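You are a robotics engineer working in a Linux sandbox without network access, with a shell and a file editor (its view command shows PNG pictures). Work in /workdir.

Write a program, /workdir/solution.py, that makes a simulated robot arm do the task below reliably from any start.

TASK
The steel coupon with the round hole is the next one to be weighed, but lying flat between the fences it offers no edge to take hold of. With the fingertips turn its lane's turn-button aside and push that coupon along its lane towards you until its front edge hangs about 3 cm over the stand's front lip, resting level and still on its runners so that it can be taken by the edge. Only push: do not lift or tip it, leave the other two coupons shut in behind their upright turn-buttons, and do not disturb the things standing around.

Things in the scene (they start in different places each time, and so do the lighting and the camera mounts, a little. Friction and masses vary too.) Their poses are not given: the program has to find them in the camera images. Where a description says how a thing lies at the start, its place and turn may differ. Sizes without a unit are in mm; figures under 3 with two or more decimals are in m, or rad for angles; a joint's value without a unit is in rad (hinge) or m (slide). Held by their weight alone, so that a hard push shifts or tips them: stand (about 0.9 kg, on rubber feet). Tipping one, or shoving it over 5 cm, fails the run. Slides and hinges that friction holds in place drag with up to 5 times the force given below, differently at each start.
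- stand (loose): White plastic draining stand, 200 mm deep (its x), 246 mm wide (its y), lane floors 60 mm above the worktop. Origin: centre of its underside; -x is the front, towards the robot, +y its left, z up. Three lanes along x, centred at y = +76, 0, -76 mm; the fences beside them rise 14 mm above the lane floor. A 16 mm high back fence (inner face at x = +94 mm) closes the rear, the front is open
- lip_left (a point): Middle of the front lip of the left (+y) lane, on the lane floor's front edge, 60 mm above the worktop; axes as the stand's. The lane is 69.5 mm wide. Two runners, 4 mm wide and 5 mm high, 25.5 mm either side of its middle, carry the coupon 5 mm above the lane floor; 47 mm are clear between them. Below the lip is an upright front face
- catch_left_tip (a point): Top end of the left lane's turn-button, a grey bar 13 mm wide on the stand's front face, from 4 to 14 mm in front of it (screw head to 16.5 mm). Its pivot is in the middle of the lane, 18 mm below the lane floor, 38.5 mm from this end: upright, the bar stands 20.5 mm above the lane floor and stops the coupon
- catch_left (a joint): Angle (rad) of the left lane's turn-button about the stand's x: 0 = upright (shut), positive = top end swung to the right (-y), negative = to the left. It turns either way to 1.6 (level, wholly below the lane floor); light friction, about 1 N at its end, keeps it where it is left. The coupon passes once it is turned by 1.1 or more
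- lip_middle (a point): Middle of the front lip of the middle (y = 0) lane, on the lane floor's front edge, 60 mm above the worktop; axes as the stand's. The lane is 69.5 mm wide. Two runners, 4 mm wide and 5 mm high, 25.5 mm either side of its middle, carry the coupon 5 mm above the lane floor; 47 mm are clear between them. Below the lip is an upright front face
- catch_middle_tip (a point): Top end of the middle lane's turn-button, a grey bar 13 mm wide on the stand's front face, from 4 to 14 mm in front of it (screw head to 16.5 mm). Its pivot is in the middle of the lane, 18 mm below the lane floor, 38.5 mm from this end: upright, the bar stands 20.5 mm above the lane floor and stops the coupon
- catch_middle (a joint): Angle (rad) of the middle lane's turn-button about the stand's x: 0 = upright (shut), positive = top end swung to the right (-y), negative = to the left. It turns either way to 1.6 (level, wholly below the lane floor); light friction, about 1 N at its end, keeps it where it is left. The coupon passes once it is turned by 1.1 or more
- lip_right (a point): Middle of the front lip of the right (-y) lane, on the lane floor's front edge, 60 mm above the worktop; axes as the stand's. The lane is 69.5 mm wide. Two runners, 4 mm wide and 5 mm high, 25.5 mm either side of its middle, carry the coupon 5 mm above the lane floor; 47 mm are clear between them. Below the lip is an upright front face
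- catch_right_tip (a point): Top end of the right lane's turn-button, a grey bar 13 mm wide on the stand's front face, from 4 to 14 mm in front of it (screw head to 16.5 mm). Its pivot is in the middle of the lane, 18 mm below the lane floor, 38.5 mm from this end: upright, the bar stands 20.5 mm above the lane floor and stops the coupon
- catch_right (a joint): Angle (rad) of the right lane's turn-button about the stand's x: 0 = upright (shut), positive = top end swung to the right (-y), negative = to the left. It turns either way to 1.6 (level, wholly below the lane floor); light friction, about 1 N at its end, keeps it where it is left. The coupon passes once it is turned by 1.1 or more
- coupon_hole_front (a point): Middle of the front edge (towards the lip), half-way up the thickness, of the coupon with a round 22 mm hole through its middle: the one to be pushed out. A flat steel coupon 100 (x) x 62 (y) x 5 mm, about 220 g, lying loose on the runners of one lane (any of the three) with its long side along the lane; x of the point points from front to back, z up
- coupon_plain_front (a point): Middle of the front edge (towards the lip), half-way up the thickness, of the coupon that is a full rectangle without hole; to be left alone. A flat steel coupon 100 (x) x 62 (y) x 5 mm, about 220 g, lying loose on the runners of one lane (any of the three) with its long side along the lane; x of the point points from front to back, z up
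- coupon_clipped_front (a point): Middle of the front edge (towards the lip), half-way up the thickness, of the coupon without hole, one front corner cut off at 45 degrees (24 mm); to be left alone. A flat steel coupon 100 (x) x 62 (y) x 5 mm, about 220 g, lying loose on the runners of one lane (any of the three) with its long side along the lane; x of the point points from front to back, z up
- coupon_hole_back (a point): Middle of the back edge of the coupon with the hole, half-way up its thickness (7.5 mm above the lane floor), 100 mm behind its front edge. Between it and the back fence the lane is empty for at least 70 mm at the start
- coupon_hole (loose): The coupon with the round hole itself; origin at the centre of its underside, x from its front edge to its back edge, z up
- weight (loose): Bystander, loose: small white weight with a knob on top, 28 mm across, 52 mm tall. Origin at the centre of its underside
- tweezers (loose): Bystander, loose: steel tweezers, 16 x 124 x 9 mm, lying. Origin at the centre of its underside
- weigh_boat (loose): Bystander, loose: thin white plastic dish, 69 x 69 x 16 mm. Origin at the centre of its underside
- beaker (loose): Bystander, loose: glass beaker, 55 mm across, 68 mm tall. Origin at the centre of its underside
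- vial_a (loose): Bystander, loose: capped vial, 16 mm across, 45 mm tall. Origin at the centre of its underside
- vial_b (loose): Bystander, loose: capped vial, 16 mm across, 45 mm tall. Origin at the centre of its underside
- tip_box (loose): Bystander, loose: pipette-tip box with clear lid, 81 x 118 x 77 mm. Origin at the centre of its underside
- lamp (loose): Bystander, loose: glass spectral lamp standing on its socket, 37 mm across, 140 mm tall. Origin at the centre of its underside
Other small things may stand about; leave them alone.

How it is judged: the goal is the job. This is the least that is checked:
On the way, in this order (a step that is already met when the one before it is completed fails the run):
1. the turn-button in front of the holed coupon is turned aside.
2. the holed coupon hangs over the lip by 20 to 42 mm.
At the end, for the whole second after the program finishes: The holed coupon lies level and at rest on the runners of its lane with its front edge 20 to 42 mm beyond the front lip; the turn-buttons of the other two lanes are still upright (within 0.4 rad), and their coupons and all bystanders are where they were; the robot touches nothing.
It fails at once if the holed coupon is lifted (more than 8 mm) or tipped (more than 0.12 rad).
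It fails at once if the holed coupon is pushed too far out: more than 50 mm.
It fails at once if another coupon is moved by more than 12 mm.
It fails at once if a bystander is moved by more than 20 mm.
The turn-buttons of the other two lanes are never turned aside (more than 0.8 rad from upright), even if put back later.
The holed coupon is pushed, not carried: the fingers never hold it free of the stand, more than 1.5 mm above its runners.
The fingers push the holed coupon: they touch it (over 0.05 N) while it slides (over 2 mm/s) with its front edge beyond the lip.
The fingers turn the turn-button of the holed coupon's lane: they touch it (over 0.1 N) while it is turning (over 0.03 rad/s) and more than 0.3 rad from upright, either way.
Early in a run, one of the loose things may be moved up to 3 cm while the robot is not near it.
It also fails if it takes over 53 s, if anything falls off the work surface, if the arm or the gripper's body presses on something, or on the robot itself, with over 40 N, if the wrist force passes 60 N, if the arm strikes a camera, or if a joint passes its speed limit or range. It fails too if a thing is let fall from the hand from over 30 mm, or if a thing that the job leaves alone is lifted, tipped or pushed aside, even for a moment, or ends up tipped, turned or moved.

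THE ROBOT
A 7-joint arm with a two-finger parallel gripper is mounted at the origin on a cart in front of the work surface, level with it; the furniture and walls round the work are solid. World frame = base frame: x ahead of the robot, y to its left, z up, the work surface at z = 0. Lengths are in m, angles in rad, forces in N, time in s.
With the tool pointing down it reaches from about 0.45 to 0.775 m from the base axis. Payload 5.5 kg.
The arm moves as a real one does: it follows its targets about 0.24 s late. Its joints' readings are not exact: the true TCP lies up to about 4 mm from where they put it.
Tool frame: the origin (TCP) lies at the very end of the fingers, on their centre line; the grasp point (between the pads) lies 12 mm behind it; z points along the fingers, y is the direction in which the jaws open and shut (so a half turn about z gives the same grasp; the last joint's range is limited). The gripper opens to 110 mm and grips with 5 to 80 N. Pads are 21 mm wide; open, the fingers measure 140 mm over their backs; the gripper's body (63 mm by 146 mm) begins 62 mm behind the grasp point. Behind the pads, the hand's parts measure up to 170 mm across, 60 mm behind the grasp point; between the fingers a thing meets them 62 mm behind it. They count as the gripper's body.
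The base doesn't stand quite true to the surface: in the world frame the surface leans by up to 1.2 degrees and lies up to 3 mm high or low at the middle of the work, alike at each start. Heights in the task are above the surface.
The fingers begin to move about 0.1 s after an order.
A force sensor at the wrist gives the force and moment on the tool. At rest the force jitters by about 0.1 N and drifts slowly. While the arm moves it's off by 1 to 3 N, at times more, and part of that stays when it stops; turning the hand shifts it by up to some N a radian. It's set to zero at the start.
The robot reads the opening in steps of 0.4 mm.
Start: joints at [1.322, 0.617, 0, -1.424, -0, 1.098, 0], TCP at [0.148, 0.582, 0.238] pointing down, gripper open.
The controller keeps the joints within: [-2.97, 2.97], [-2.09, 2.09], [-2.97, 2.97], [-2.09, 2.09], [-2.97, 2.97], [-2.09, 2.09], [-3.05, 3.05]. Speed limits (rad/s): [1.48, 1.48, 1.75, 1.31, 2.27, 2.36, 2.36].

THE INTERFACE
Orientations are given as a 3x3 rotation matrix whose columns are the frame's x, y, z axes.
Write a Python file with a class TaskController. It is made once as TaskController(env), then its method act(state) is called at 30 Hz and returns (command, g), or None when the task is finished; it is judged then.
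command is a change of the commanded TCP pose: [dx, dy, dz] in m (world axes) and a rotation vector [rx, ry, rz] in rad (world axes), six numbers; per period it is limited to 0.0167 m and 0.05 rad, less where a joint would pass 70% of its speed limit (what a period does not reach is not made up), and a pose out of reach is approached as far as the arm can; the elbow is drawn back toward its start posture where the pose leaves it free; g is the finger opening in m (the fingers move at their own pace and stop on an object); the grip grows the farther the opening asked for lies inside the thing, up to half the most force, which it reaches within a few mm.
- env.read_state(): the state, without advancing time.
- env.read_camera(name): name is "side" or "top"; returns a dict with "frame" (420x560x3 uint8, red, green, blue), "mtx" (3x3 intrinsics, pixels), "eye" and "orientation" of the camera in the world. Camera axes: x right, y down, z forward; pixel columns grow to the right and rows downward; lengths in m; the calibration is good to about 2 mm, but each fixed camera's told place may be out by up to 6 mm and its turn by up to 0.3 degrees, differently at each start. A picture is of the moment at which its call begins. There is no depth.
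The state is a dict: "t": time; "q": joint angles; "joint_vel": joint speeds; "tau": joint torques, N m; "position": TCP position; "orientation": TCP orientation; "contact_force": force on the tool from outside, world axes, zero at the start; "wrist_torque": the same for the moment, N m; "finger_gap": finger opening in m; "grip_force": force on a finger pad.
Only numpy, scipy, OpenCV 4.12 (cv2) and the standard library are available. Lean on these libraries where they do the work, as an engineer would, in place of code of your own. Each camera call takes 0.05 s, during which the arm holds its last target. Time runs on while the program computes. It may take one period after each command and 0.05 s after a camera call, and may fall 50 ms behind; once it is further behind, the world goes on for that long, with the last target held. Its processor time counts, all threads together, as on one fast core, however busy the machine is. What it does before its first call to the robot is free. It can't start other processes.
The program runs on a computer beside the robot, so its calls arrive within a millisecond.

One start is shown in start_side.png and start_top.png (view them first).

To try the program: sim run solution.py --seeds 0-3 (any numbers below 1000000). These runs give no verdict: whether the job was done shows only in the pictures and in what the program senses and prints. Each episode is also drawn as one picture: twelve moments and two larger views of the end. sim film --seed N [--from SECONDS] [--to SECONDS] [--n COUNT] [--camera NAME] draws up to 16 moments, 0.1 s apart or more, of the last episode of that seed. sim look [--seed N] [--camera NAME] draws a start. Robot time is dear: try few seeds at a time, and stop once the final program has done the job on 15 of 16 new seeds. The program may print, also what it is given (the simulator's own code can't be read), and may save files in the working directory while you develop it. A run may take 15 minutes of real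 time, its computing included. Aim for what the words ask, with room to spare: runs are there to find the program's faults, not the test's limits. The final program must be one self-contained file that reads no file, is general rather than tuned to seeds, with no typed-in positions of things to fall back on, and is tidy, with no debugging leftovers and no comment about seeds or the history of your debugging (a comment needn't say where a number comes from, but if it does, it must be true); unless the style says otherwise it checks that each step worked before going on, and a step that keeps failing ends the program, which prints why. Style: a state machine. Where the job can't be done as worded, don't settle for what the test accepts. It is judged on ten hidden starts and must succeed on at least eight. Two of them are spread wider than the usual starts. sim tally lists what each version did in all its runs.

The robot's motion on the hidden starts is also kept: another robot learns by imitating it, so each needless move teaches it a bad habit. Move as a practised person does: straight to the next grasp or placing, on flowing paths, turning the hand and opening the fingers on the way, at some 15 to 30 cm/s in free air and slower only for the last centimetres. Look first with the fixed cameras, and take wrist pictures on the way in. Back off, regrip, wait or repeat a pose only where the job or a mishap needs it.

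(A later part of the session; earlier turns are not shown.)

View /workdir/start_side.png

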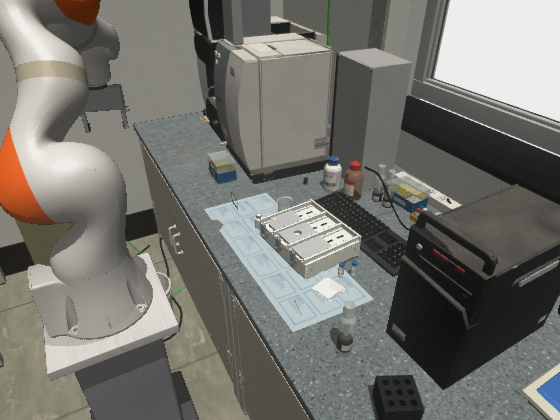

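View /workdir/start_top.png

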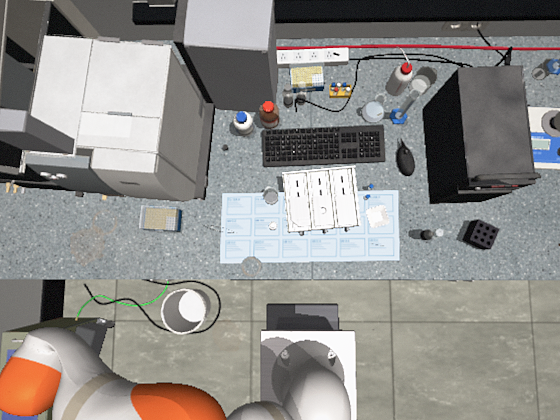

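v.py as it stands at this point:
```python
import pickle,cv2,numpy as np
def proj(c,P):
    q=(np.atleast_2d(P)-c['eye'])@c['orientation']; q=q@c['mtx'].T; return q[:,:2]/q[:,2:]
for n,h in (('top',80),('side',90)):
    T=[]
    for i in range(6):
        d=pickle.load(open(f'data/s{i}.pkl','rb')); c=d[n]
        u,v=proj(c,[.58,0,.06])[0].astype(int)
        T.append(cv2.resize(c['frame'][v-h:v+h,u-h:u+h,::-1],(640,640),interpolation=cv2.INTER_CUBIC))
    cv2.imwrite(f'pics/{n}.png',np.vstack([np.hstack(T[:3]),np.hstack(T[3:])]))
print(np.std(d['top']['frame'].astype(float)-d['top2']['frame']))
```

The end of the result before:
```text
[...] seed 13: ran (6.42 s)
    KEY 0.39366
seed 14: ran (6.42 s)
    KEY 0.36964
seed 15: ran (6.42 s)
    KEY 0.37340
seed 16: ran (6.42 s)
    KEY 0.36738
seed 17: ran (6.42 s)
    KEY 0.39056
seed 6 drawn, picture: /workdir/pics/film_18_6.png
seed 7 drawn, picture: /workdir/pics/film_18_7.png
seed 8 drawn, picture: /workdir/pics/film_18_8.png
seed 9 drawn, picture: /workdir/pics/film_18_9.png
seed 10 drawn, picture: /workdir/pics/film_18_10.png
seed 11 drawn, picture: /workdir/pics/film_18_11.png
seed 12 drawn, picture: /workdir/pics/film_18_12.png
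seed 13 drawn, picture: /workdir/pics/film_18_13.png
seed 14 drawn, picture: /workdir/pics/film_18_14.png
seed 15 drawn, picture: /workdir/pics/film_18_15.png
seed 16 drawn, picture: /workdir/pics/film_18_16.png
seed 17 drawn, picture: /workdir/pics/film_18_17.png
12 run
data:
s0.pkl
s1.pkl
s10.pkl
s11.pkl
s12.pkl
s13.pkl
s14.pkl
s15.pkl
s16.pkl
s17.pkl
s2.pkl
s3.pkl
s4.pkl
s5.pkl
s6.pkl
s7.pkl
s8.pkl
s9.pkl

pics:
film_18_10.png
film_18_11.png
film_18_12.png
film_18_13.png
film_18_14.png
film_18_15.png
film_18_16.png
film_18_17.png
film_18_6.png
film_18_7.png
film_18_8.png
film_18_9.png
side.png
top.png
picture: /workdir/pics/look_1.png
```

```bash
cd /workdir; cat > v.py <<'E'
import pickle,cv2,numpy as np
def proj(c,P):
    q=(np.atleast_2d(P)-c['eye'])@c['orientation']; q=q@c['mtx'].T; return q[...,:2]/q[...,2:]
T=[]
X,Y=np.meshgrid(np.arange(.82,.38,-.0014),np.arange(.22,-.22,-.0014),indexing='ij')
for i in range(18):
    d=pickle.load(open(f'data/s{i}.pkl','rb')); c=d['top']
    uv=proj(c,np.dstack([X,Y,X*0+.06])).astype('f4')
    T.append(cv2.remap(c['frame'][...,::-1].copy(),uv,None,cv2.INTER_CUBIC))
cv2.imwrite('pics/top.png',np.vstack([np.hstack(T[i:i+6]) for i in (0,6,12)]))
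a=[cv2.resize(d[n]['frame'][60:150,60:150,::-1],None,fx=8,fy=8,interpolation=cv2.INTER_CUBIC) for n in('side','side2')]
cv2.imwrite('pics/g.png',np.hstack(a))
E
python3 v.py
```

View /workdir/pics/top.png

View /workdir/pics/g.png

View /workdir/pics/film_18_6.png

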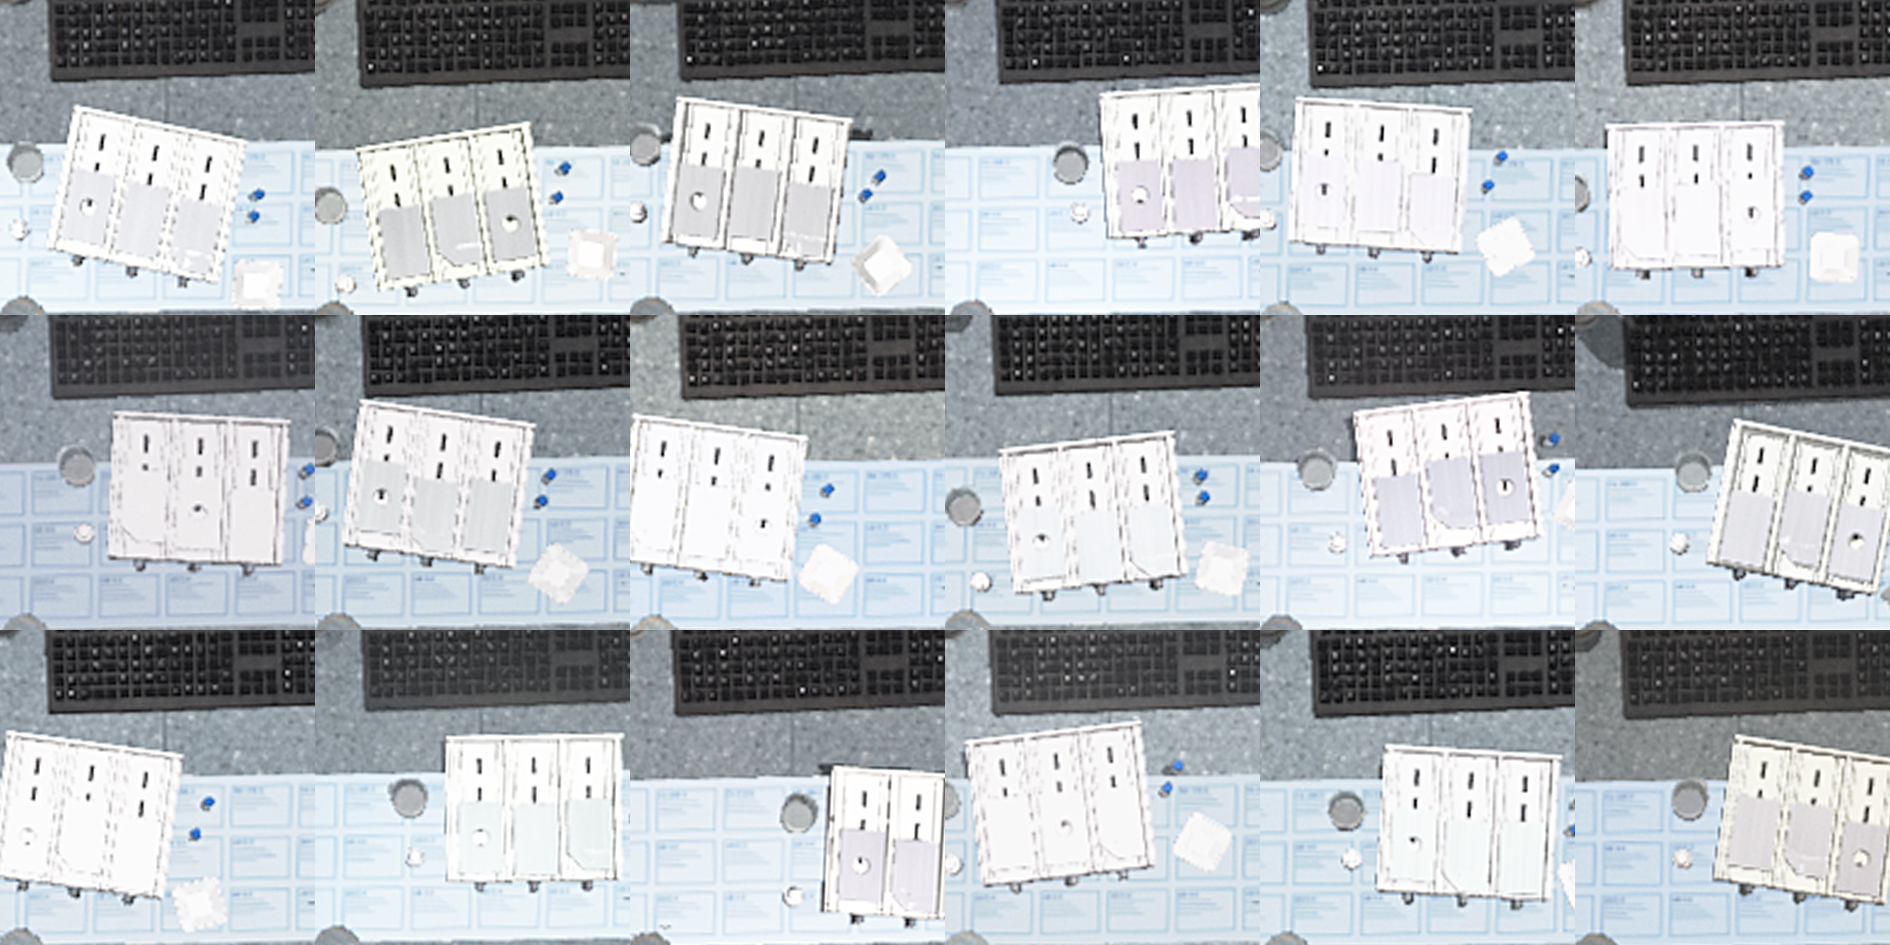

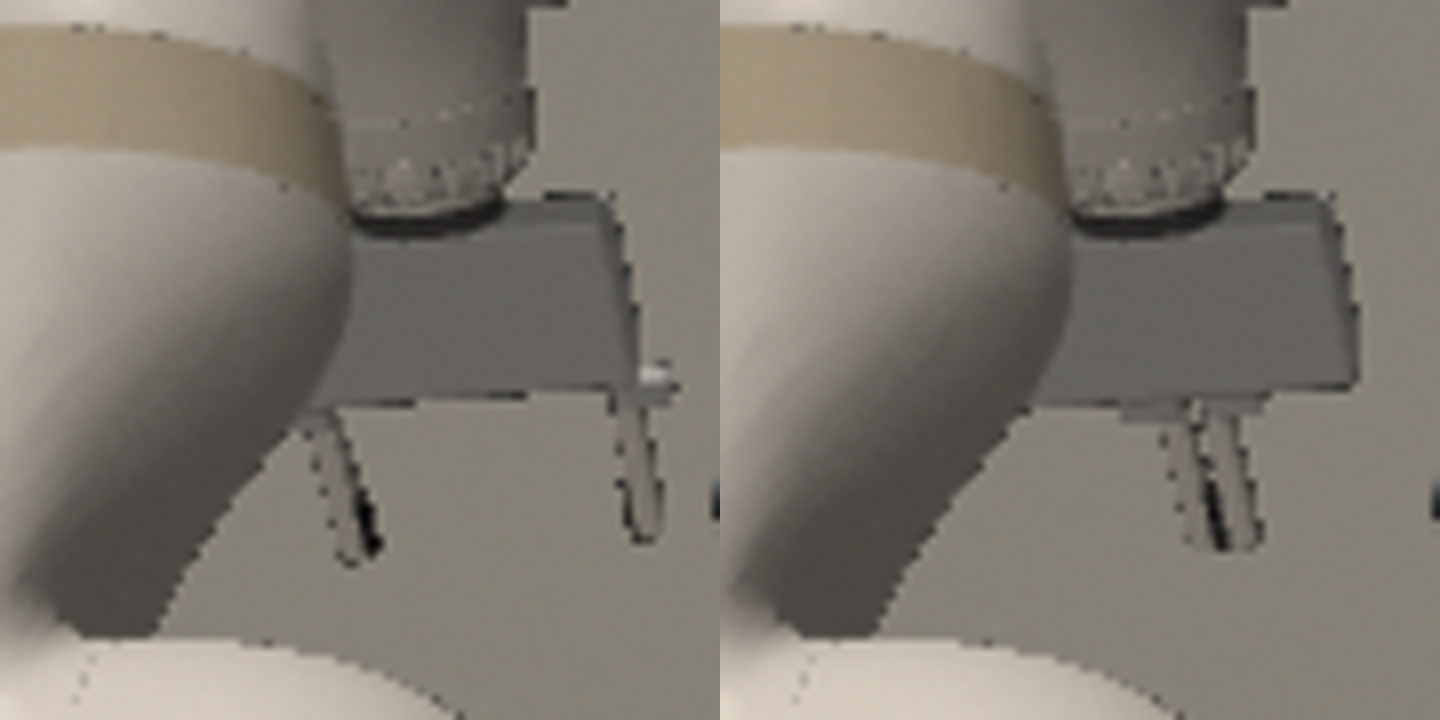

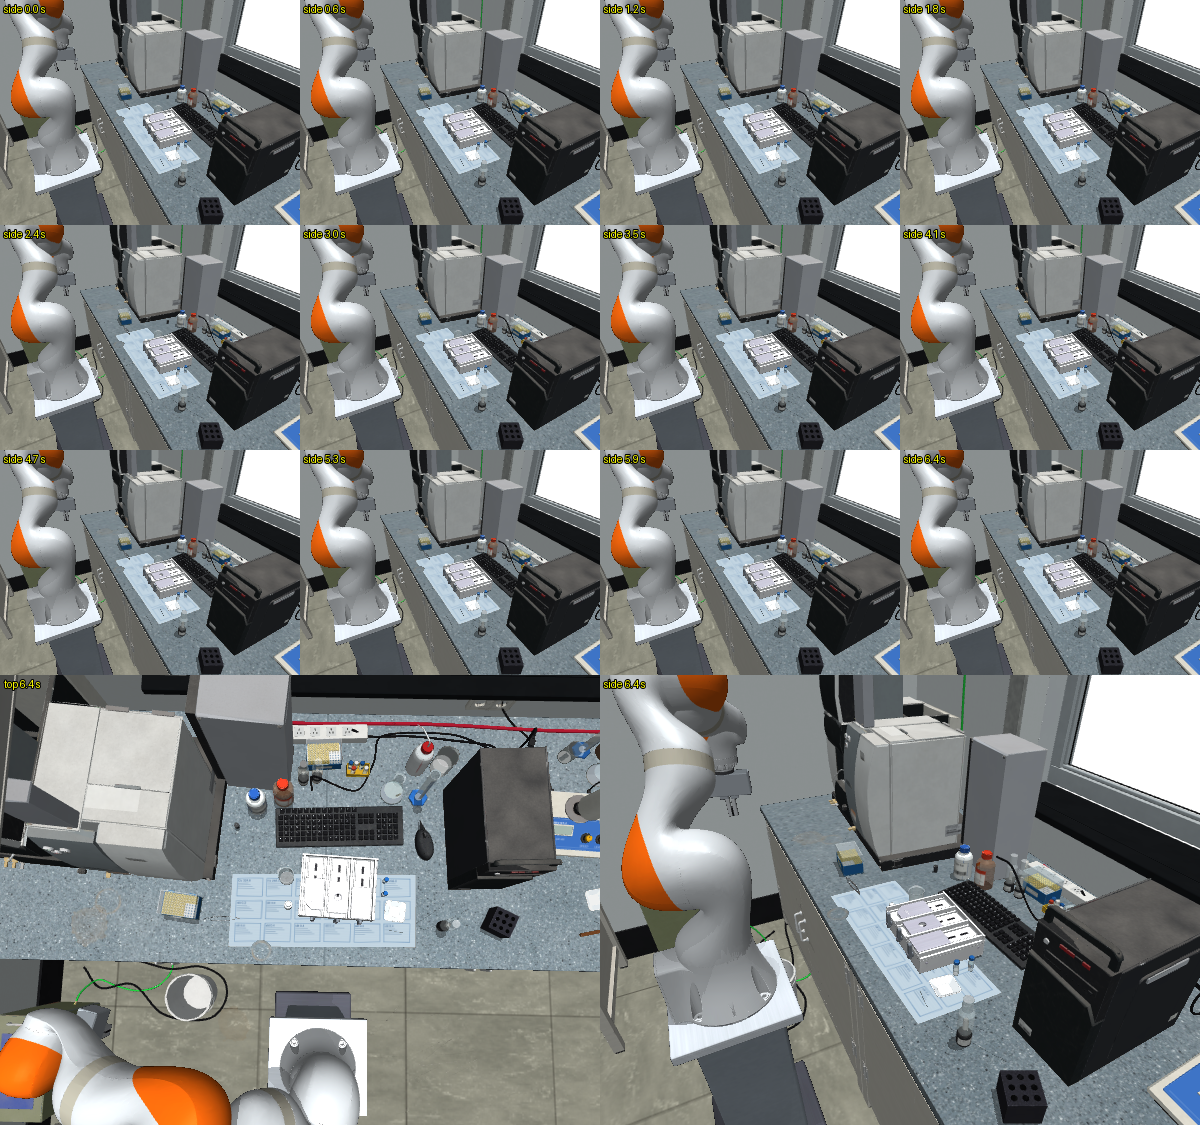

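```bash
cd /workdir; cat > m.py <<'E'
import pickle,cv2,numpy as np,time
def proj(c,P):
    q=(np.asarray(P)-c['eye'])@c['orientation']; q=q@c['mtx'].T; return q[...,:2]/q[...,2:]
def rect(c,pose,xs,ys,z,img=None):
    X,Y=np.meshgrid(xs,ys,indexing='ij'); a=pose[2]
    P=np.dstack([pose[0]+X*np.cos(a)-Y*np.sin(a),pose[1]+X*np.sin(a)+Y*np.cos(a),X*0+z])
    return cv2.remap(c['frame'].astype('f4').mean(2) if img is None else img,proj(c,P).astype('f4'),None,cv2.INTER_LINEAR)
def coarse(c):
    xs=np.arange(.3,.9,.002);ys=np.arange(-.45,.45,.002)
    r=rect(c,(0,0,0),xs,ys,.06)
    cl=cv2.morphologyEx(r,cv2.MORPH_CLOSE,np.ones((9,9)))
    med=cv2.medianBlur(r.astype('u1'),15)
    m=(r<.6*med)&(med>.6*med.max())
    n,l,s,ce=cv2.connectedComponentsWithStats(m.astype('u1'))
    p=np.array([[xs[0]+.002*v,ys[0]+.002*u] for (u,v),a in zip(ce[1:],s[1:,4]) if a>10])
    best=None
    for a in p:
        for b in p:
            d=a-b
            if abs(np.hypot(*d)-.152)<.005 and d[1]>.13 and np.linalg.norm(p-(a+b)/2,axis=1).min()<.004:
                if best is None or (a+b)[0]/2>best[0]: best=[*(a+b)/2,np.arctan2(-d[0],d[1])]
    return best
A={};xs=np.arange(.06,-.2,-.00033);ys=np.arange(.15,-.15,-.00033)
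for i in range(18):
    d=pickle.load(open(f'data/s{i}.pkl','rb')); ps=[]
    for n in('top','side'):
        p=coarse(d[n]); ps.append(p)
        if p: A.setdefault(n,[]).append(rect(d[n],p,xs,ys,.06,d[n]['frame'][...,0].astype('f4')))
    print(i,np.round(ps[0],4),None if ps[1] is None else np.round(1e3*np.subtract(ps[1],ps[0]),1))
cv2.imwrite('pics/avg.png',np.hstack([np.mean(A[n],0) for n in A]))
T=np.mean(A['top'],0)
for y in (0,.015): 
    print(y,[(round(x*1e3),int(v)) for x,v in zip(xs[::3],np.mean([T[::3,np.argmin(abs(ys-y-k))] for k in(-.076,0,.076)],0))])
print([(round(y*1e3),int(v)) for y,v in zip(ys[::3],T[np.argmin(abs(xs)),::3])])
E
python3 m.py
```

View /workdir/pics/avg.png

```text
0 [ 0.6053  0.0034 -0.2008] [-8.  -3.6 -8.6]
1 [0.5893 0.0359 0.1408] [  4.4 -15.7   1.4]
2 [ 0.627   0.0365 -0.1317] [-1.1  8.2 -1.3]
3 [ 0.6551 -0.1217  0.0472] [-1.9 -1.3  4.7]
4 [ 0.634   0.05   -0.0671] [ 1.9 -5.6  6.7]
5 [0.6056 0.052  0.0149] [40.3  9.3  7.7]
6 [ 0.6362 -0.0601 -0.0471] [  4.7   6.1 -13.2]
7 [ 0.6428  0.0404 -0.1364] [30.5 -2.7 -7. ]
8 [ 0.6235  0.0989 -0.1299] [-2.2 -8.8 22.2]
9 [0.6029 0.0185 0.1063] [-15.3  -0.3   7.7]
10 [ 0.6568 -0.0372  0.1213] [-1.   5.7 -9.6]
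11 [ 0.6086 -0.114  -0.1868] [12.1  5.8 -6.2]
12 [ 0.6202  0.0925 -0.1242] [30.5 -2.  -7.6]
13 [ 0.6309 -0.0863  0.0056] [-7.5 -2.3 -4.8]
14 [ 0.5791 -0.1835 -0.0601] [ -3.4 -11.3   1.5]
15 [0.6365 0.0648 0.1129] [-4.5 -7.3  4.9]
16 [ 0.6091 -0.0746 -0.0645] [41.8 -1.4  2.8]
17 [ 0.6129 -0.1182 -0.1509] [ -1.3 -10.1   6.2]
0 [(60, 135), (59, 137), (58, 139), (57, 142), (56, 144), (55, 145), (54, 146), (53, 148), (52, 148), (51, 148), (50, 147), (49, 145), (48, 142), (47, 141), (46, 147), (45, 161), (44, 186), (43, 212), (42, 234), (41, 244), (40, 243), (39, 232), (38, 217), (37, 201), (36, 191), (35, 187), (34, 193), (33, 206), (32, 221), (31, 234), (30, 242), (29, 247), (28, 249), (27, 249), (26, 250), (25, 250), (24, 250), (23, 249), (22, 250), (21, 250), (20, 250), (19, 250), (18, 251), (17, 252), (16, 251), (15, 248), (14, 241), (13, 228), (12, 208), (11, 181), (11, 152), (10, 123), (9, 102), (8, 87), (7, 80), (6, 77), (5, 77), (4, 76), (3, 75), (2, 75), (1, 75), (0, 76), (-1, 76), (-2, 77), (-3, 77), (-4, 76), (-5, 76), (-6, 74), (-7, 75), (-8, 85), (-9, 107), (-10, 138), (-11, 174), (-12, 206), (-13, 229), (-14, 243), (-15, 248), (-16, 251), (-17, 252), (-18, 251), (-19, 251), (-20, 251), (-21, 251), (-22, 252), (-23, 252), (-24, 250), (-25, 243), (-26, 232), (-27, 215), (-28, 191), (-29, 161), (-30, 129), (-31, 101), (-32, 84), (-33, 76), (-34, 74), (-35, 79), (-36, 86), (-37, 94), (-38, 102), (-39, 109), (-40, 118), (-41, 128), (-42, 136), (-43, 144), (-44, 152), (-45, 158), (-46, 165), (-47, 169), (-48, 172), (-49, 179), (-50, 190), (-51, 201), (-52, 212), (-53, 221), (-54, 227), (-55, 232), (-56, 234), (-57, 235), (-58, 235), (-59, 235), (-60, 235), (-61, 235), (-62, 235), (-63, 235), (-64, 235), (-65, 235), (-66, 235), (-67, 235), (-68, 235), (-69, 235), (-70, 235), (-71, 235), (-72, 235), (-73, 235), (-74, 235), (-75, 233), (-76, 232), (-77, 230), (-78, 228), (-79, 225), (-80, 221), (-81, 217), (-82, 213), (-83, 208), (-84, 204), (-85, 201), (-86, 198), (-87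, 195), (-88, 194), (-88, 197), (-89, 203), (-90, 211), (-91, 220), (-92, 228), (-93, 235), (-94, 239), (-95, 240), (-96, 241), (-97, 241), (-98, 240), (-99, 240), (-100, 239), (-101, 239), (-102, 239), (-103, 238), (-104, 238), (-105, 237), (-106, 236), (-107, 234), (-108, 233), (-109, 232), (-110, 232), (-111, 232), (-112, 232), (-113, 232), (-114, 234), (-115, 235), (-116, 236), (-117, 236), (-118, 237), (-119, 237), (-120, 237), (-121, 237), (-122, 237), (-123, 237), (-124, 237), (-125, 237), (-126, 237), (-127, 237), (-128, 237), (-129, 237), (-130, 237), (-131, 237), (-132, 237), (-133, 237), (-134, 236), (-135, 235), (-136, 234), (-137, 234), (-138, 234), (-139, 235), (-140, 235), (-141, 236), (-142, 236), (-143, 236), (-144, 237), (-145, 238), (-146, 239), (-147, 241), (-148, 242), (-149, 244), (-150, 244), (-151, 244), (-152, 244), (-153, 244), (-154, 245), (-155, 246), (-156, 246), (-157, 242), (-158, 233), (-159, 219), (-160, 202), (-161, 181), (-162, 160), (-163, 143), (-164, 134), (-165, 133), (-166, 137), (-167, 140), (-168, 142), (-169, 140), (-170, 134), (-171, 125), (-172, 118), (-173, 117), (-174, 122), (-175, 133), (-176, 148), (-177, 167), (-178, 185), (-179, 200), (-180, 210), (-181, 215), (-182, 217), (-183, 217), (-184, 217), (-185, 217), (-186, 217), (-187, 217), (-187, 217), (-188, 217), (-189, 217), (-190, 216), (-191, 216), (-192, 216), (-193, 216), (-194, 215), (-195, 215), (-196, 216), (-197, 216), (-198, 216), (-199, 216)]
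0.015 [(60, 137), (59, 138), (58, 141), (57, 143), (56, 144), (55, 145), (54, 145), (53, 145), (52, 145), (51, 144), (50, 142), (49, 140), (48, 138), (47, 138), (46, 145), (45, 162), (44, 186), (43, 214), (42, 234), (41, 244), (40, 242), (39, 232), (38, 217), (37, 202), (36, 192), (35, 190), (34, 197), (33, 209), (32, 223), (31, 235), (30, 242), (29, 246), (28, 248), (27, 249), (26, 250), (25, 250), (24, 250), (23, 250), (22, 250), (21, 250), (20, 250), (19, 250), (18, 250), (17, 250), (16, 250), (15, 250), (14, 250), (13, 250), (12, 249), (11, 249), (11, 250), (10, 250), (9, 250), (8, 250), (7, 250), (6, 250), (5, 250), (4, 250), (3, 250), (2, 250), (1, 250), (0, 250), (-1, 250), (-2, 250), (-3, 250), (-4, 250), (-5, 250), (-6, 250), (-7, 250), (-8, 250), (-9, 250), (-10, 250), (-11, 250), (-12, 250), (-13, 250), (-14, 250), (-15, 250), (-16, 250), (-17, 250), (-18, 250), (-19, 250), (-20, 250), (-21, 250), (-22, 250), (-23, 250), (-24, 250), (-25, 250), (-26, 250), (-27, 250), (-28, 250), (-29, 250), (-30, 250), (-31, 250), (-32, 250), (-33, 250), (-34, 250), (-35, 249), (-36, 249), (-37, 249), (-38, 248), (-39, 247), (-40, 246), (-41, 245), (-42, 244), (-43, 243), (-44, 243), (-45, 242), (-46, 242), (-47, 241), (-48, 241), (-49, 241), (-50, 240), (-51, 239), (-52, 238), (-53, 237), (-54, 236), (-55, 235), (-56, 235), (-57, 234), (-58, 234), (-59, 234), (-60, 234), (-61, 234), (-62, 234), (-63, 234), (-64, 234), (-65, 235), (-66, 235), (-67, 235), (-68, 235), (-69, 235), (-70, 235), (-71, 235), (-72, 235), (-73, 235), (-74, 235), (-75, 235), (-76, 235), (-77, 235), (-78, 235), (-79, 235), (-80, 235), (-81, 235), (-82, 235), (-83, 235), (-84, 235), (-85, 235), (-86, 235), (-87, 235), (-88, 235), (-88, 235), (-89, 235), (-90, 235), (-91, 235), (-92, 235), (-93, 235), (-94, 235), (-95, 235), (-96, 235), (-97, 235), (-98, 235), (-99, 235), (-100, 235), (-101, 236), (-102, 236), (-103, 236), (-104, 236), (-105, 236), (-106, 236), (-107, 237), (-108, 237), (-109, 237), (-110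, 237), (-111, 237), (-112, 237), (-113, 237), (-114, 237), (-115, 236), (-116, 236), (-117, 236), (-118, 236), (-119, 236), (-120, 236), (-121, 237), (-122, 237), (-123, 237), (-124, 237), (-125, 236), (-126, 236), (-127, 236), (-128, 236), (-129, 236), (-130, 236), (-131, 236), (-132, 236), (-133, 236), (-134, 236), (-135, 236), (-136, 236), (-137, 236), (-138, 236), (-139, 236), (-140, 236), (-141, 236), (-142, 237), (-143, 237), (-144, 238), (-145, 238), (-146, 239), (-147, 241), (-148, 242), (-149, 243), (-150, 244), (-151, 246), (-152, 247), (-153, 248), (-154, 249), (-155, 250), (-156, 248), (-157, 242), (-158, 232), (-159, 217), (-160, 200), (-161, 187), (-162, 180), (-163, 182), (-164, 189), (-165, 198), (-166, 208), (-167, 215), (-168, 220), (-169, 222), (-170, 221), (-171, 220), (-172, 220), (-173, 219), (-174, 219), (-175, 218), (-176, 218), (-177, 217), (-178, 216), (-179, 216), (-180, 216), (-181, 215), (-182, 215), (-183, 215), (-184, 215), (-185, 215), (-186, 215), (-187, 215), (-187, 215), (-188, 215), (-189, 214), (-190, 214), (-191, 214), (-192, 215), (-193, 214), (-194, 214), (-195, 214), (-196, 214), (-197, 214), (-198, 214), (-199, 214)]
[(150, 166), (149, 166), (148, 166), (147, 166), (146, 166), (145, 166), (144, 164), (143, 164), (142, 164), (141, 164), (140, 165), (139, 165), (138, 165), (137, 166), (136, 167), (135, 168), (134, 168), (133, 167), (132, 165), (131, 161), (130, 156), (129, 151), (128, 144), (127, 138), (126, 135), (125, 147), (124, 172), (123, 203), (122, 229), (121, 240), (120, 244), (119, 243), (118, 244), (117, 246), (116, 247), (115, 247), (114, 245), (113, 241), (112, 236), (111, 231), (110, 228), (109, 229), (108, 232), (107, 234), (106, 235), (105, 235), (104, 237), (103, 237), (102, 235), (101, 231), (101, 228), (100, 231), (99, 236), (98, 241), (97, 244), (96, 246), (95, 248), (94, 250), (93, 250), (92, 250), (91, 250), (90, 250), (89, 250), (88, 251), (87, 251), (86, 252), (85, 253), (84, 252), (83, 248), (82, 239),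 (81, 220), (80, 192), (79, 157), (78, 118), (77, 89), (76, 75), (75, 86), (74, 126), (73, 175), (72, 218), (71, 242), (70, 251), (69, 253), (68, 253), (67, 253), (66, 252), (65, 251), (64, 250), (63, 250), (62, 250), (61, 250), (60, 250), (59, 250), (58, 250), (57, 248), (56, 245), (55, 241), (54, 239), (53, 240), (52, 240), (51, 239), (50, 238), (49, 239), (48, 242), (47, 245), (46, 244), (45, 241), (44, 236), (43, 231), (42, 229), (41, 232), (40, 237), (39, 241), (38, 244), (37, 243), (36, 241), (35, 239), (34, 238), (33, 237), (32, 236), (31, 235), (30, 233), (29, 234), (28, 237), (27, 240), (26, 241), (25, 240), (24, 241), (23, 242), (22, 245), (21, 247), (20, 248), (19, 248), (18, 249), (17, 250), (16, 250), (15, 250), (14, 250), (13, 250), (12, 250), (11, 251), (10, 251), (9, 252), (8, 253), (7, 253), (6, 249), (5, 238), (4, 220), (3, 189), (2, 152), (2, 109), (1, 84), (0, 77), (-1, 106), (-2, 149), (-3, 195), (-4, 229), (-5, 246), (-6, 252), (-7, 253), (-8, 253), (-9, 252), (-10, 251), (-11, 251), (-12, 250), (-13, 250), (-14, 249), (-15, 250), (-16, 250), (-17, 250), (-18, 250), (-19, 249), (-20, 246), (-21, 243), (-22, 241), (-23, 242), (-24, 243), (-25, 242), (-26, 240), (-27, 240), (-28, 242), (-29, 245), (-30, 245), (-31, 241), (-32, 232), (-33, 222), (-34, 216), (-35, 215), (-36, 222), (-37, 232), (-38, 240), (-39, 243), (-40, 243), (-41, 241), (-42, 239), (-43, 238), (-44, 236), (-45, 235), (-46, 233), (-47, 233), (-48, 235), (-49, 237), (-50, 238), (-51, 238), (-52, 239), (-53, 242), (-54, 245), (-55, 247), (-56, 248), (-57, 249), (-58, 249), (-59, 250), (-60, 250), (-61, 249), (-62, 249), (-63, 250), (-64, 250), (-65, 251), (-66, 252), (-67, 253), (-68, 253), (-69, 251), (-70, 242), (-71, 230), (-72, 209), (-73, 173), (-74, 129), (-75, 87), (-76, 67), (-77, 87), (-78, 121), (-79, 166), (-80, 204), (-81, 229), (-82, 247), (-83, 253), (-84, 253), (-85, 253), (-86, 252), (-87, 251), (-88, 250), (-89, 250), (-90, 249), (-91, 249), (-92, 249), (-93, 250),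 (-94, 250), (-95, 250), (-96, 249), (-97, 246), (-97, 243), (-98, 240), (-99, 240), (-100, 240), (-101, 239), (-102, 239), (-103, 241), (-104, 245), (-105, 248), (-106, 246), (-107, 238), (-108, 227), (-109, 216), (-110, 211), (-111, 213), (-112, 220), (-113, 231), (-114, 240), (-115, 248), (-116, 250), (-117, 249), (-118, 247), (-119, 242), (-120, 236), (-121, 228), (-122, 218), (-123, 207), (-124, 195), (-125, 185), (-126, 181), (-127, 181), (-128, 183), (-129, 184), (-130, 185), (-131, 185), (-132, 186), (-133, 186), (-134, 186), (-135, 186), (-136, 186), (-137, 186), (-138, 186), (-139, 186), (-140, 186), (-141, 186), (-142, 185), (-143, 185), (-144, 185), (-145, 185), (-146, 185), (-147, 185), (-148, 185), (-149, 185), (-150, 185)]
[ WARN:0@1.724] global loadsave.cpp:1063 imwrite_ Unsupported depth image for selected encoder is fallbacked to CV_8U.
```

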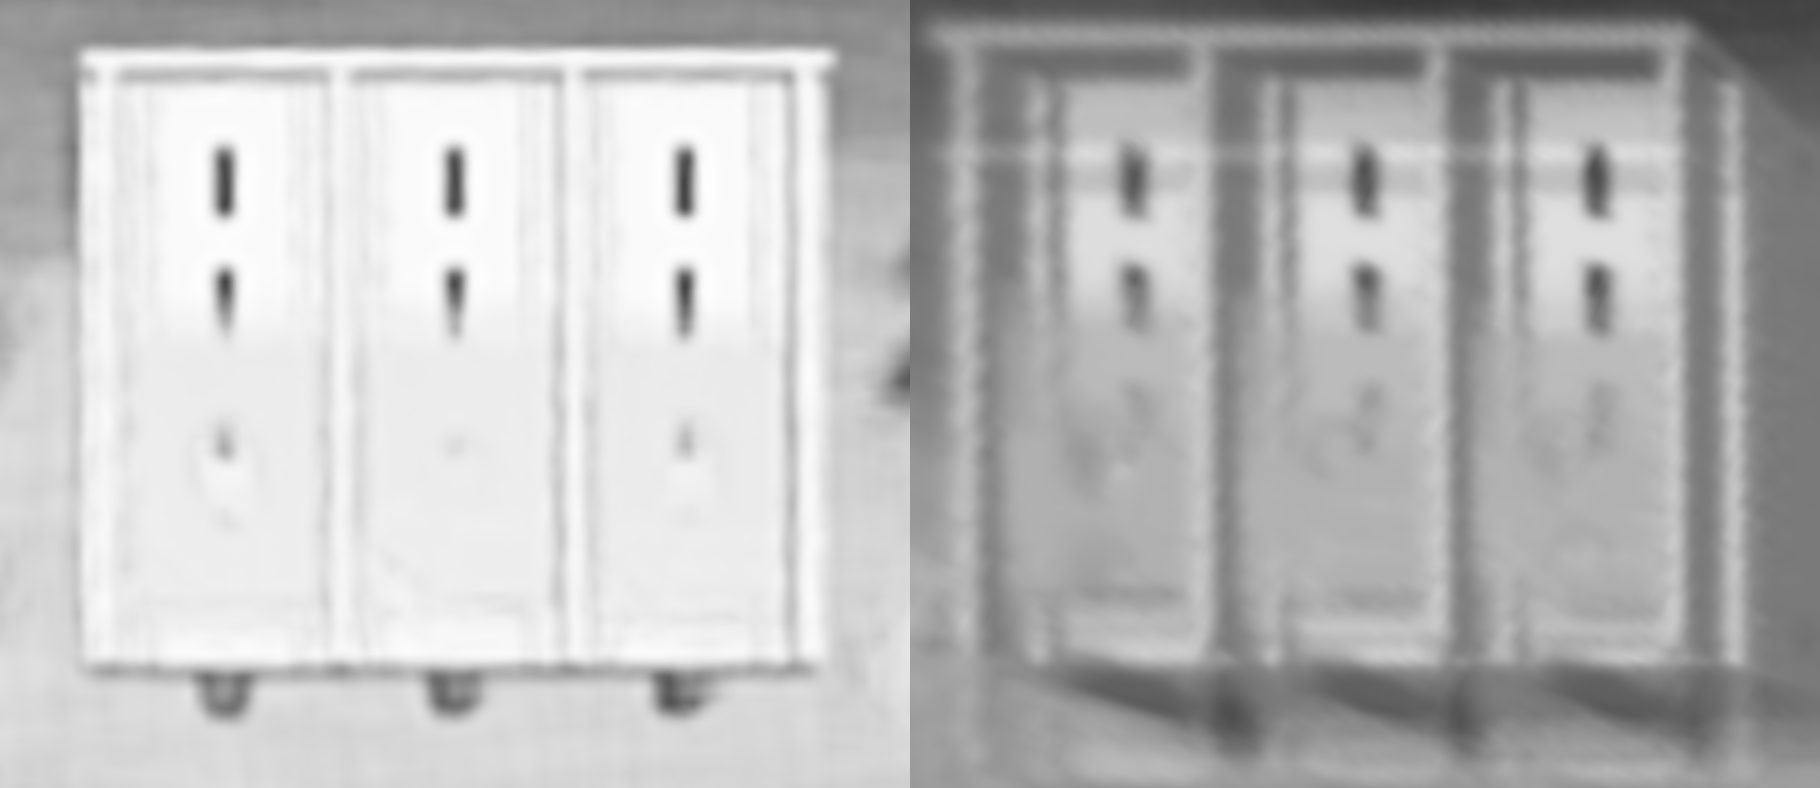

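```bash
cd /workdir; cat > p1.py <<'E'
"""Turn the holed coupon's turn-button aside and push that coupon 3 cm over the lip.

The fixed cameras find the stand by its drain slots and the coupon by its hole. They are too
coarse for a 10 mm bar and a 5 mm plate, so the shut fingers feel for the stand's front on the way
to the turn-button, and for the lane floor on the way to the coupon.

Lengths are in m. Unless named world, coordinates are the stand's: x to the back, y left, z up.
"""
import cv2
import numpy as np
from scipy.interpolate import BSpline
from scipy.spatial.transform import Rotation

cv2.setNumThreads(1)

# Stand, coupon and turn-button
LANES = np.array([-0.076, 0.0, 0.076])
LANE_NAMES = ("right", "middle", "left")
LANE_PITCH = 0.076
LIP_X = -0.100
BACK_FENCE_X = 0.094
BACK_FENCE_HEIGHT = 0.016
FLOOR_Z = 0.060
FENCE_TOP_Z = 0.074
SLOTS_X = (0.060, 0.020)
SLOT_LENGTH, SLOT_WIDTH = 0.022, 0.005
COUPON_LENGTH, COUPON_THICKNESS, COUPON_TOP_Z = 0.100, 0.005, 0.070
HOLE_RADIUS = 0.011
PIVOT_Z = 0.042
BAR_LENGTH, BAR_WIDTH = 0.0385, 0.013
BAR_FRONT_X, BAR_BACK_X = LIP_X - 0.014, LIP_X - 0.004

# Vision
MIN_SLOT_MATCH = 0.55
MIN_HOLE_CONTRAST = 0.10


class Frame:
    """A level frame in the world."""

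    def __init__(self, origin, yaw):
        self.origin = np.array(origin, float)
        self.yaw = yaw
        self.axes = Rotation.from_euler("z", yaw).as_matrix()

    def to_world(self, points):
        return np.asarray(points) @ self.axes.T + self.origin

    def to_local(self, points):
        return (np.asarray(points) - self.origin) @ self.axes


class View:
    """A grey picture that can be sampled at points in space."""

    def __init__(self, camera):
        self.grey = cv2.cvtColor(camera["frame"], cv2.COLOR_RGB2GRAY).astype(np.float32)
        self.eye = np.asarray(camera["eye"])
        self.projection = np.asarray(camera["mtx"]) @ np.asarray(camera["orientation"]).T

    def sample(self, frame, points):
        """Brightness at a 2-D array of points given in the frame."""
        pixels = (frame.to_world(points) - self.eye) @ self.projection.T
        pixels = (pixels[..., :2] / pixels[..., 2:]).astype(np.float32)
        return cv2.remap(self.grey, pixels, None, cv2.INTER_LINEAR)

    def plan(self, frame, xs, ys, z):
        """The level plane at height z, with rows at the evenly spaced xs and columns at ys."""
        to_ray = np.column_stack([frame.axes[:, 1] * (ys[1] - ys[0]),
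                                  frame.axes[:, 0] * (xs[1] - xs[0]),
                                  frame.to_world([xs[0], ys[0], z]) - self.eye])
        return cv2.warpPerspective(self.grey, self.projection @ to_ray, (len(ys), len(xs)),
                                   flags=cv2.INTER_LINEAR | cv2.WARP_INVERSE_MAP)

    def parallax(self, frame, point):
        """How far a thing at the point seems to shift in x and y per unit of its height."""
        ray = np.asarray(point) - frame.to_local(self.eye)
        return ray[:2] / -ray[2]


def span(low, high, step):
    return low + step * np.arange(round((high - low) / step) + 1)


def match_lane_ends(view, frame, reach_x, reach_y, step):
    """Correlation with a lane's rear end (slots, back fence), by shift from the frame's origin."""
    first, last, half_width = 0.026, 0.098, 0.014
    x, y = np.meshgrid(span(first, last, step), span(-half_width, half_width, step), indexing="ij")

    def band(values, middle, width):
        return np.clip((width / 2 - abs(values - middle)) / step + 0.5, 0, 1)

    fence = BACK_FENCE_HEIGHT * abs(view.parallax(frame, [BACK_FENCE_X, 0, FLOOR_Z])[0])
    dark = sum(band(x, slot, SLOT_LENGTH) for slot in SLOTS_X) * band(y, 0, SLOT_WIDTH)
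    dark += 0.5 * band(x, BACK_FENCE_X + fence / 2, fence)
    template = cv2.GaussianBlur((1 - dark).astype(np.float32), None, 0.0012 / step)
    plan = view.plan(frame, span(first - reach_x, last + reach_x, step),
                     span(-half_width - reach_y, half_width + reach_y, step), FLOOR_Z)
    return cv2.matchTemplate(plan, template, cv2.TM_CCOEFF_NORMED)


def find_stand(view, guess, reach, turn):
    """The stand's frame as this camera sees it, within reach and turn of a guess, or None."""
    step = 0.002
    pitch = round(LANE_PITCH / step)
    best, frame = -np.inf, None
    for yaw in guess.yaw + span(-turn, turn, 0.04):
        trial = Frame(guess.origin, yaw)
        match = match_lane_ends(view, trial, reach, reach + LANE_PITCH, step)
        _, score, _, (column, row) = cv2.minMaxLoc(
            match[:, :-2 * pitch] + match[:, pitch:-pitch] + match[:, 2 * pitch:])
        if score > best:
            best = score
            frame = Frame(trial.to_world([row * step - reach, column * step - reach, 0]), yaw)
    return refine_stand(view, frame)


def refine_stand(view, frame):
    """Fit the frame to the lane ends that are in plain view; None if fewer than two are."""
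    step, reach = 0.0005, 0.005
    model, seen = [], []
    for lane_y in LANES:
        lane = Frame(frame.to_world([0, lane_y, 0]), frame.yaw)
        _, score, _, (column, row) = cv2.minMaxLoc(match_lane_ends(view, lane, reach, reach, step))
        if score > MIN_SLOT_MATCH:
            model.append([SLOTS_X[0], lane_y, 0])
            seen.append(lane.to_world([SLOTS_X[0] + row * step - reach, column * step - reach, 0]))
    if len(seen) < 2:
        return None
    across = seen[-1] - seen[0]
    centred = Frame(np.mean(seen, axis=0), np.arctan2(-across[0], across[1]))
    return Frame(centred.to_world(-np.mean(model, axis=0)), centred.yaw)


def fuse(views, frames):
    """The stand's frame on the worktop that lies closest to all the cameras' lines of sight."""
    floor = np.array([0, 0, FLOOR_Z])
    rays = [frame.origin + floor - view.eye for view, frame in zip(views, frames)]
    weights = [(np.eye(3) - np.outer(ray, ray) / (ray @ ray))[:2, :2] for ray in rays]
    xy = np.linalg.solve(sum(weights), sum(w @ f.origin[:2] for w, f in zip(weights, frames)))
    return Frame([*xy, 0], np.mean([frame.yaw for frame in frames]))


def find_hole(view, stand, lane_y, low, high):
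    """(contrast, x) of the likeliest hole centre from x = low to high, in a slanting view.

    The hole's far wall shows as a crescent darker than the coupon all round it.
    """
    slant = view.parallax(stand, [(low + high) / 2, lane_y, COUPON_TOP_Z])
    away = np.arctan2(slant[1], slant[0])

    def arc(radius, half_angle, count):
        angles = away + np.linspace(-half_angle, half_angle, count)
        return radius * np.column_stack([np.cos(angles), np.sin(angles), np.zeros(count)])

    wall = arc(HOLE_RADIUS, 1.0, 11) - [0, 0, COUPON_THICKNESS / 2]
    rim = arc(HOLE_RADIUS + 0.006, 2.2, 19)
    centres = np.array([[x, lane_y + y, COUPON_TOP_Z] for x in span(low, high, 0.0005)
                        for y in span(-0.004, 0.004, 0.001)])[:, None]
    around = np.percentile(view.sample(stand, centres + rim), 25, axis=1)
    contrast = 1 - view.sample(stand, centres + wall).mean(axis=1) / np.maximum(around, 1)
    best = np.argmax(contrast)
    return contrast[best], centres[best, 0, 0]
E
cat > t1.py <<'E'
from p1 import *
import pickle,time,glob
T=[]
for i in range(18):
    d=pickle.load(open(f'data/s{i}.pkl','rb')); t=time.time()
    top,side=View(d['top']),View(d['side'])
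    a=find_stand(top,Frame([.6,0,0],0),.36,.6); t1=time.time(); b=find_stand(side,a,.05,.24); t2=time.time()
    sc=[[round(float(match_lane_ends(v,Frame(f.to_world([dx,y,0]),f.yaw),.002,.002,.001).max()),2) for y in LANES] for v,f in((top,a),(side,b)) for dx in (0,-.04)]
    h=[find_hole(side,b,y,-.056,-.02) for y in LANES]
    print(i,a.origin[:2].round(3),((b.origin-a.origin)[:2]*1e3).round(1),round((b.yaw-a.yaw)*1e3),sc,np.round(h,3)[:,0],round(t1-t,3),round(t2-t1,3))
    im=cv2.cvtColor(side.plan(b,span(.11,-.13,-.0008),span(.125,-.125,-.0008),.07).astype('u1'),cv2.COLOR_GRAY2BGR)
    k=np.argmax([x[0] for x in h]); u,v=int((.125-LANES[k])/.0008),int((.11-h[k][1])/.0008)
    cv2.circle(im,(u,v),1,(0,0,255)); [cv2.line(im,(u-15,v+s),(u+15,v+s),(0,0,255)) for s in(-62,63)]
    T.append(im)
cv2.imwrite('pics/top.png',np.vstack([np.hstack(T[i:i+6]) for i in (0,6,12)]))
E
python3 t1.py
```

View /workdir/pics/top.png

```text
0 [0.547 0.015] [-9.3 -3.7] 3 [[0.96, 0.96, 0.95], [0.72, 0.62, 0.53], [0.91, 0.89, 0.87], [0.59, 0.45, 0.38]] [ 0.006 -0.009  0.388] 0.144 0.008
1 [0.53  0.027] [  3.8 -15.6] 0 [[0.95, 0.95, 0.96], [0.59, 0.55, 0.63], [0.9, 0.89, 0.88], [0.34, 0.32, 0.35]] [0.348 0.007 0.016] 0.139 0.008
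2 [0.567 0.045] [-0.6  7.8] 3 [[0.96, 0.95, 0.95], [0.72, 0.52, 0.66], [0.89, 0.89, 0.87], [0.56, 0.36, 0.46]] [0.002 0.002 0.381] 0.136 0.008
3 [ 0.595 -0.126] [-1.6 -0.9] -3 [[0.96, 0.95, 0.92], [0.6, 0.73, 0.74], [0.92, 0.91, 0.92], [0.37, 0.54, 0.5]] [0.012 0.005 0.432] 0.135 0.008
4 [0.574 0.054] [ 2.  -5.6] 0 [[0.95, 0.97, 0.95], [0.75, 0.41, 0.37], [0.91, 0.88, 0.84], [0.58, 0.26, 0.23]] [0.001 0.004 0.385] 0.128 0.008
5 [0.546 0.051] [0.8 4.5] 6 [[0.95, 0.96, 0.95], [0.39, 0.57, 0.67], [0.89, 0.92, 0.87], [0.24, 0.4, 0.47]] [0.446 0.002 0.006] 0.14 0.008
6 [ 0.576 -0.057] [4.5 6.9] -10 [[0.95, 0.95, 0.96], [0.71, 0.52, 0.35], [0.92, 0.92, 0.87], [0.66, 0.41, 0.22]] [0.007 0.393 0.007] 0.138 0.008
7 [0.583 0.049] [-6.2  2.3] -7 [[0.96, 0.96, 0.95], [0.6, 0.72, 0.42], [0.9, 0.89, 0.86], [0.42, 0.54, 0.27]] [-0.     0.005  0.435] 0.117 0.008
8 [0.564 0.107] [-0.1 -9.3] 3 [[0.96, 0.96, 0.96], [0.41, 0.51, 0.46], [0.9, 0.88, 0.84], [0.38, 0.45, 0.37]] [ 0.399  0.006 -0.001] 0.129 0.007
9 [0.542 0.012] [-14.8  -0.8] 3 [[0.93, 0.92, 0.92], [0.74, 0.74, 0.54], [0.87, 0.85, 0.85], [0.63, 0.63, 0.36]] [-0.008 -0.002  0.41 ] 0.127 0.007
10 [ 0.597 -0.044] [-0.1  5.5] 0 [[0.93, 0.94, 0.93], [0.39, 0.39, 0.71], [0.88, 0.85, 0.89], [0.17, 0.14, 0.42]] [ 0.221 -0.005 -0.005] 0.105 0.007
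11 [ 0.549 -0.103] [11.3  5.8] 3 [[0.88, 0.87, 0.89], [0.52, 0.4, 0.74], [0.76, 0.75, 0.74], [0.45, 0.3, 0.63]] [0.357 0.019 0.002] 0.135 0.008
12 [0.56  0.101] [-8.  -1.7] 3 [[0.97, 0.96, 0.96], [0.76, 0.43, 0.69], [0.89, 0.88, 0.86], [0.64, 0.36, 0.57]] [ 0.006 -0.     0.418] 0.11 0.007
13 [ 0.57  -0.086] [-7.5 -3.1] 0 [[0.97, 0.96, 0.94], [0.62, 0.75, 0.69], [0.92, 0.92, 0.89], [0.47, 0.59, 0.49]] [0.006 0.002 0.437] 0.138 0.007
14 [ 0.519 -0.18 ] [ -3.  -11.1] -3 [[0.92, 0.93, 0.94], [0.74, 0.71, 0.58], [0.94, 0.93, 0.92], [0.52, 0.53, 0.33]] [0.003 0.012 0.294] 0.124 0.007
15 [0.577 0.058] [-3.7 -6.9] -7 [[0.96, 0.96, 0.96], [0.64, 0.57, 0.5], [0.91, 0.9, 0.89], [0.45, 0.41, 0.36]] [-0.     0.384  0.001] 0.123 0.007
16 [ 0.549 -0.071] [3.6 0.9] 0 [[0.95, 0.96, 0.96], [0.73, 0.77, 0.6], [0.92, 0.92, 0.9], [0.63, 0.66, 0.46]] [0.001 0.    0.468] 0.13 0.008
17 [ 0.553 -0.109] [ -0.9 -10.2] 0 [[0.95, 0.93, 0.92], [0.7, 0.41, 0.45], [0.9, 0.88, 0.87], [0.55, 0.3, 0.31]] [0.352 0.    0.006] 0.128 0.007
```

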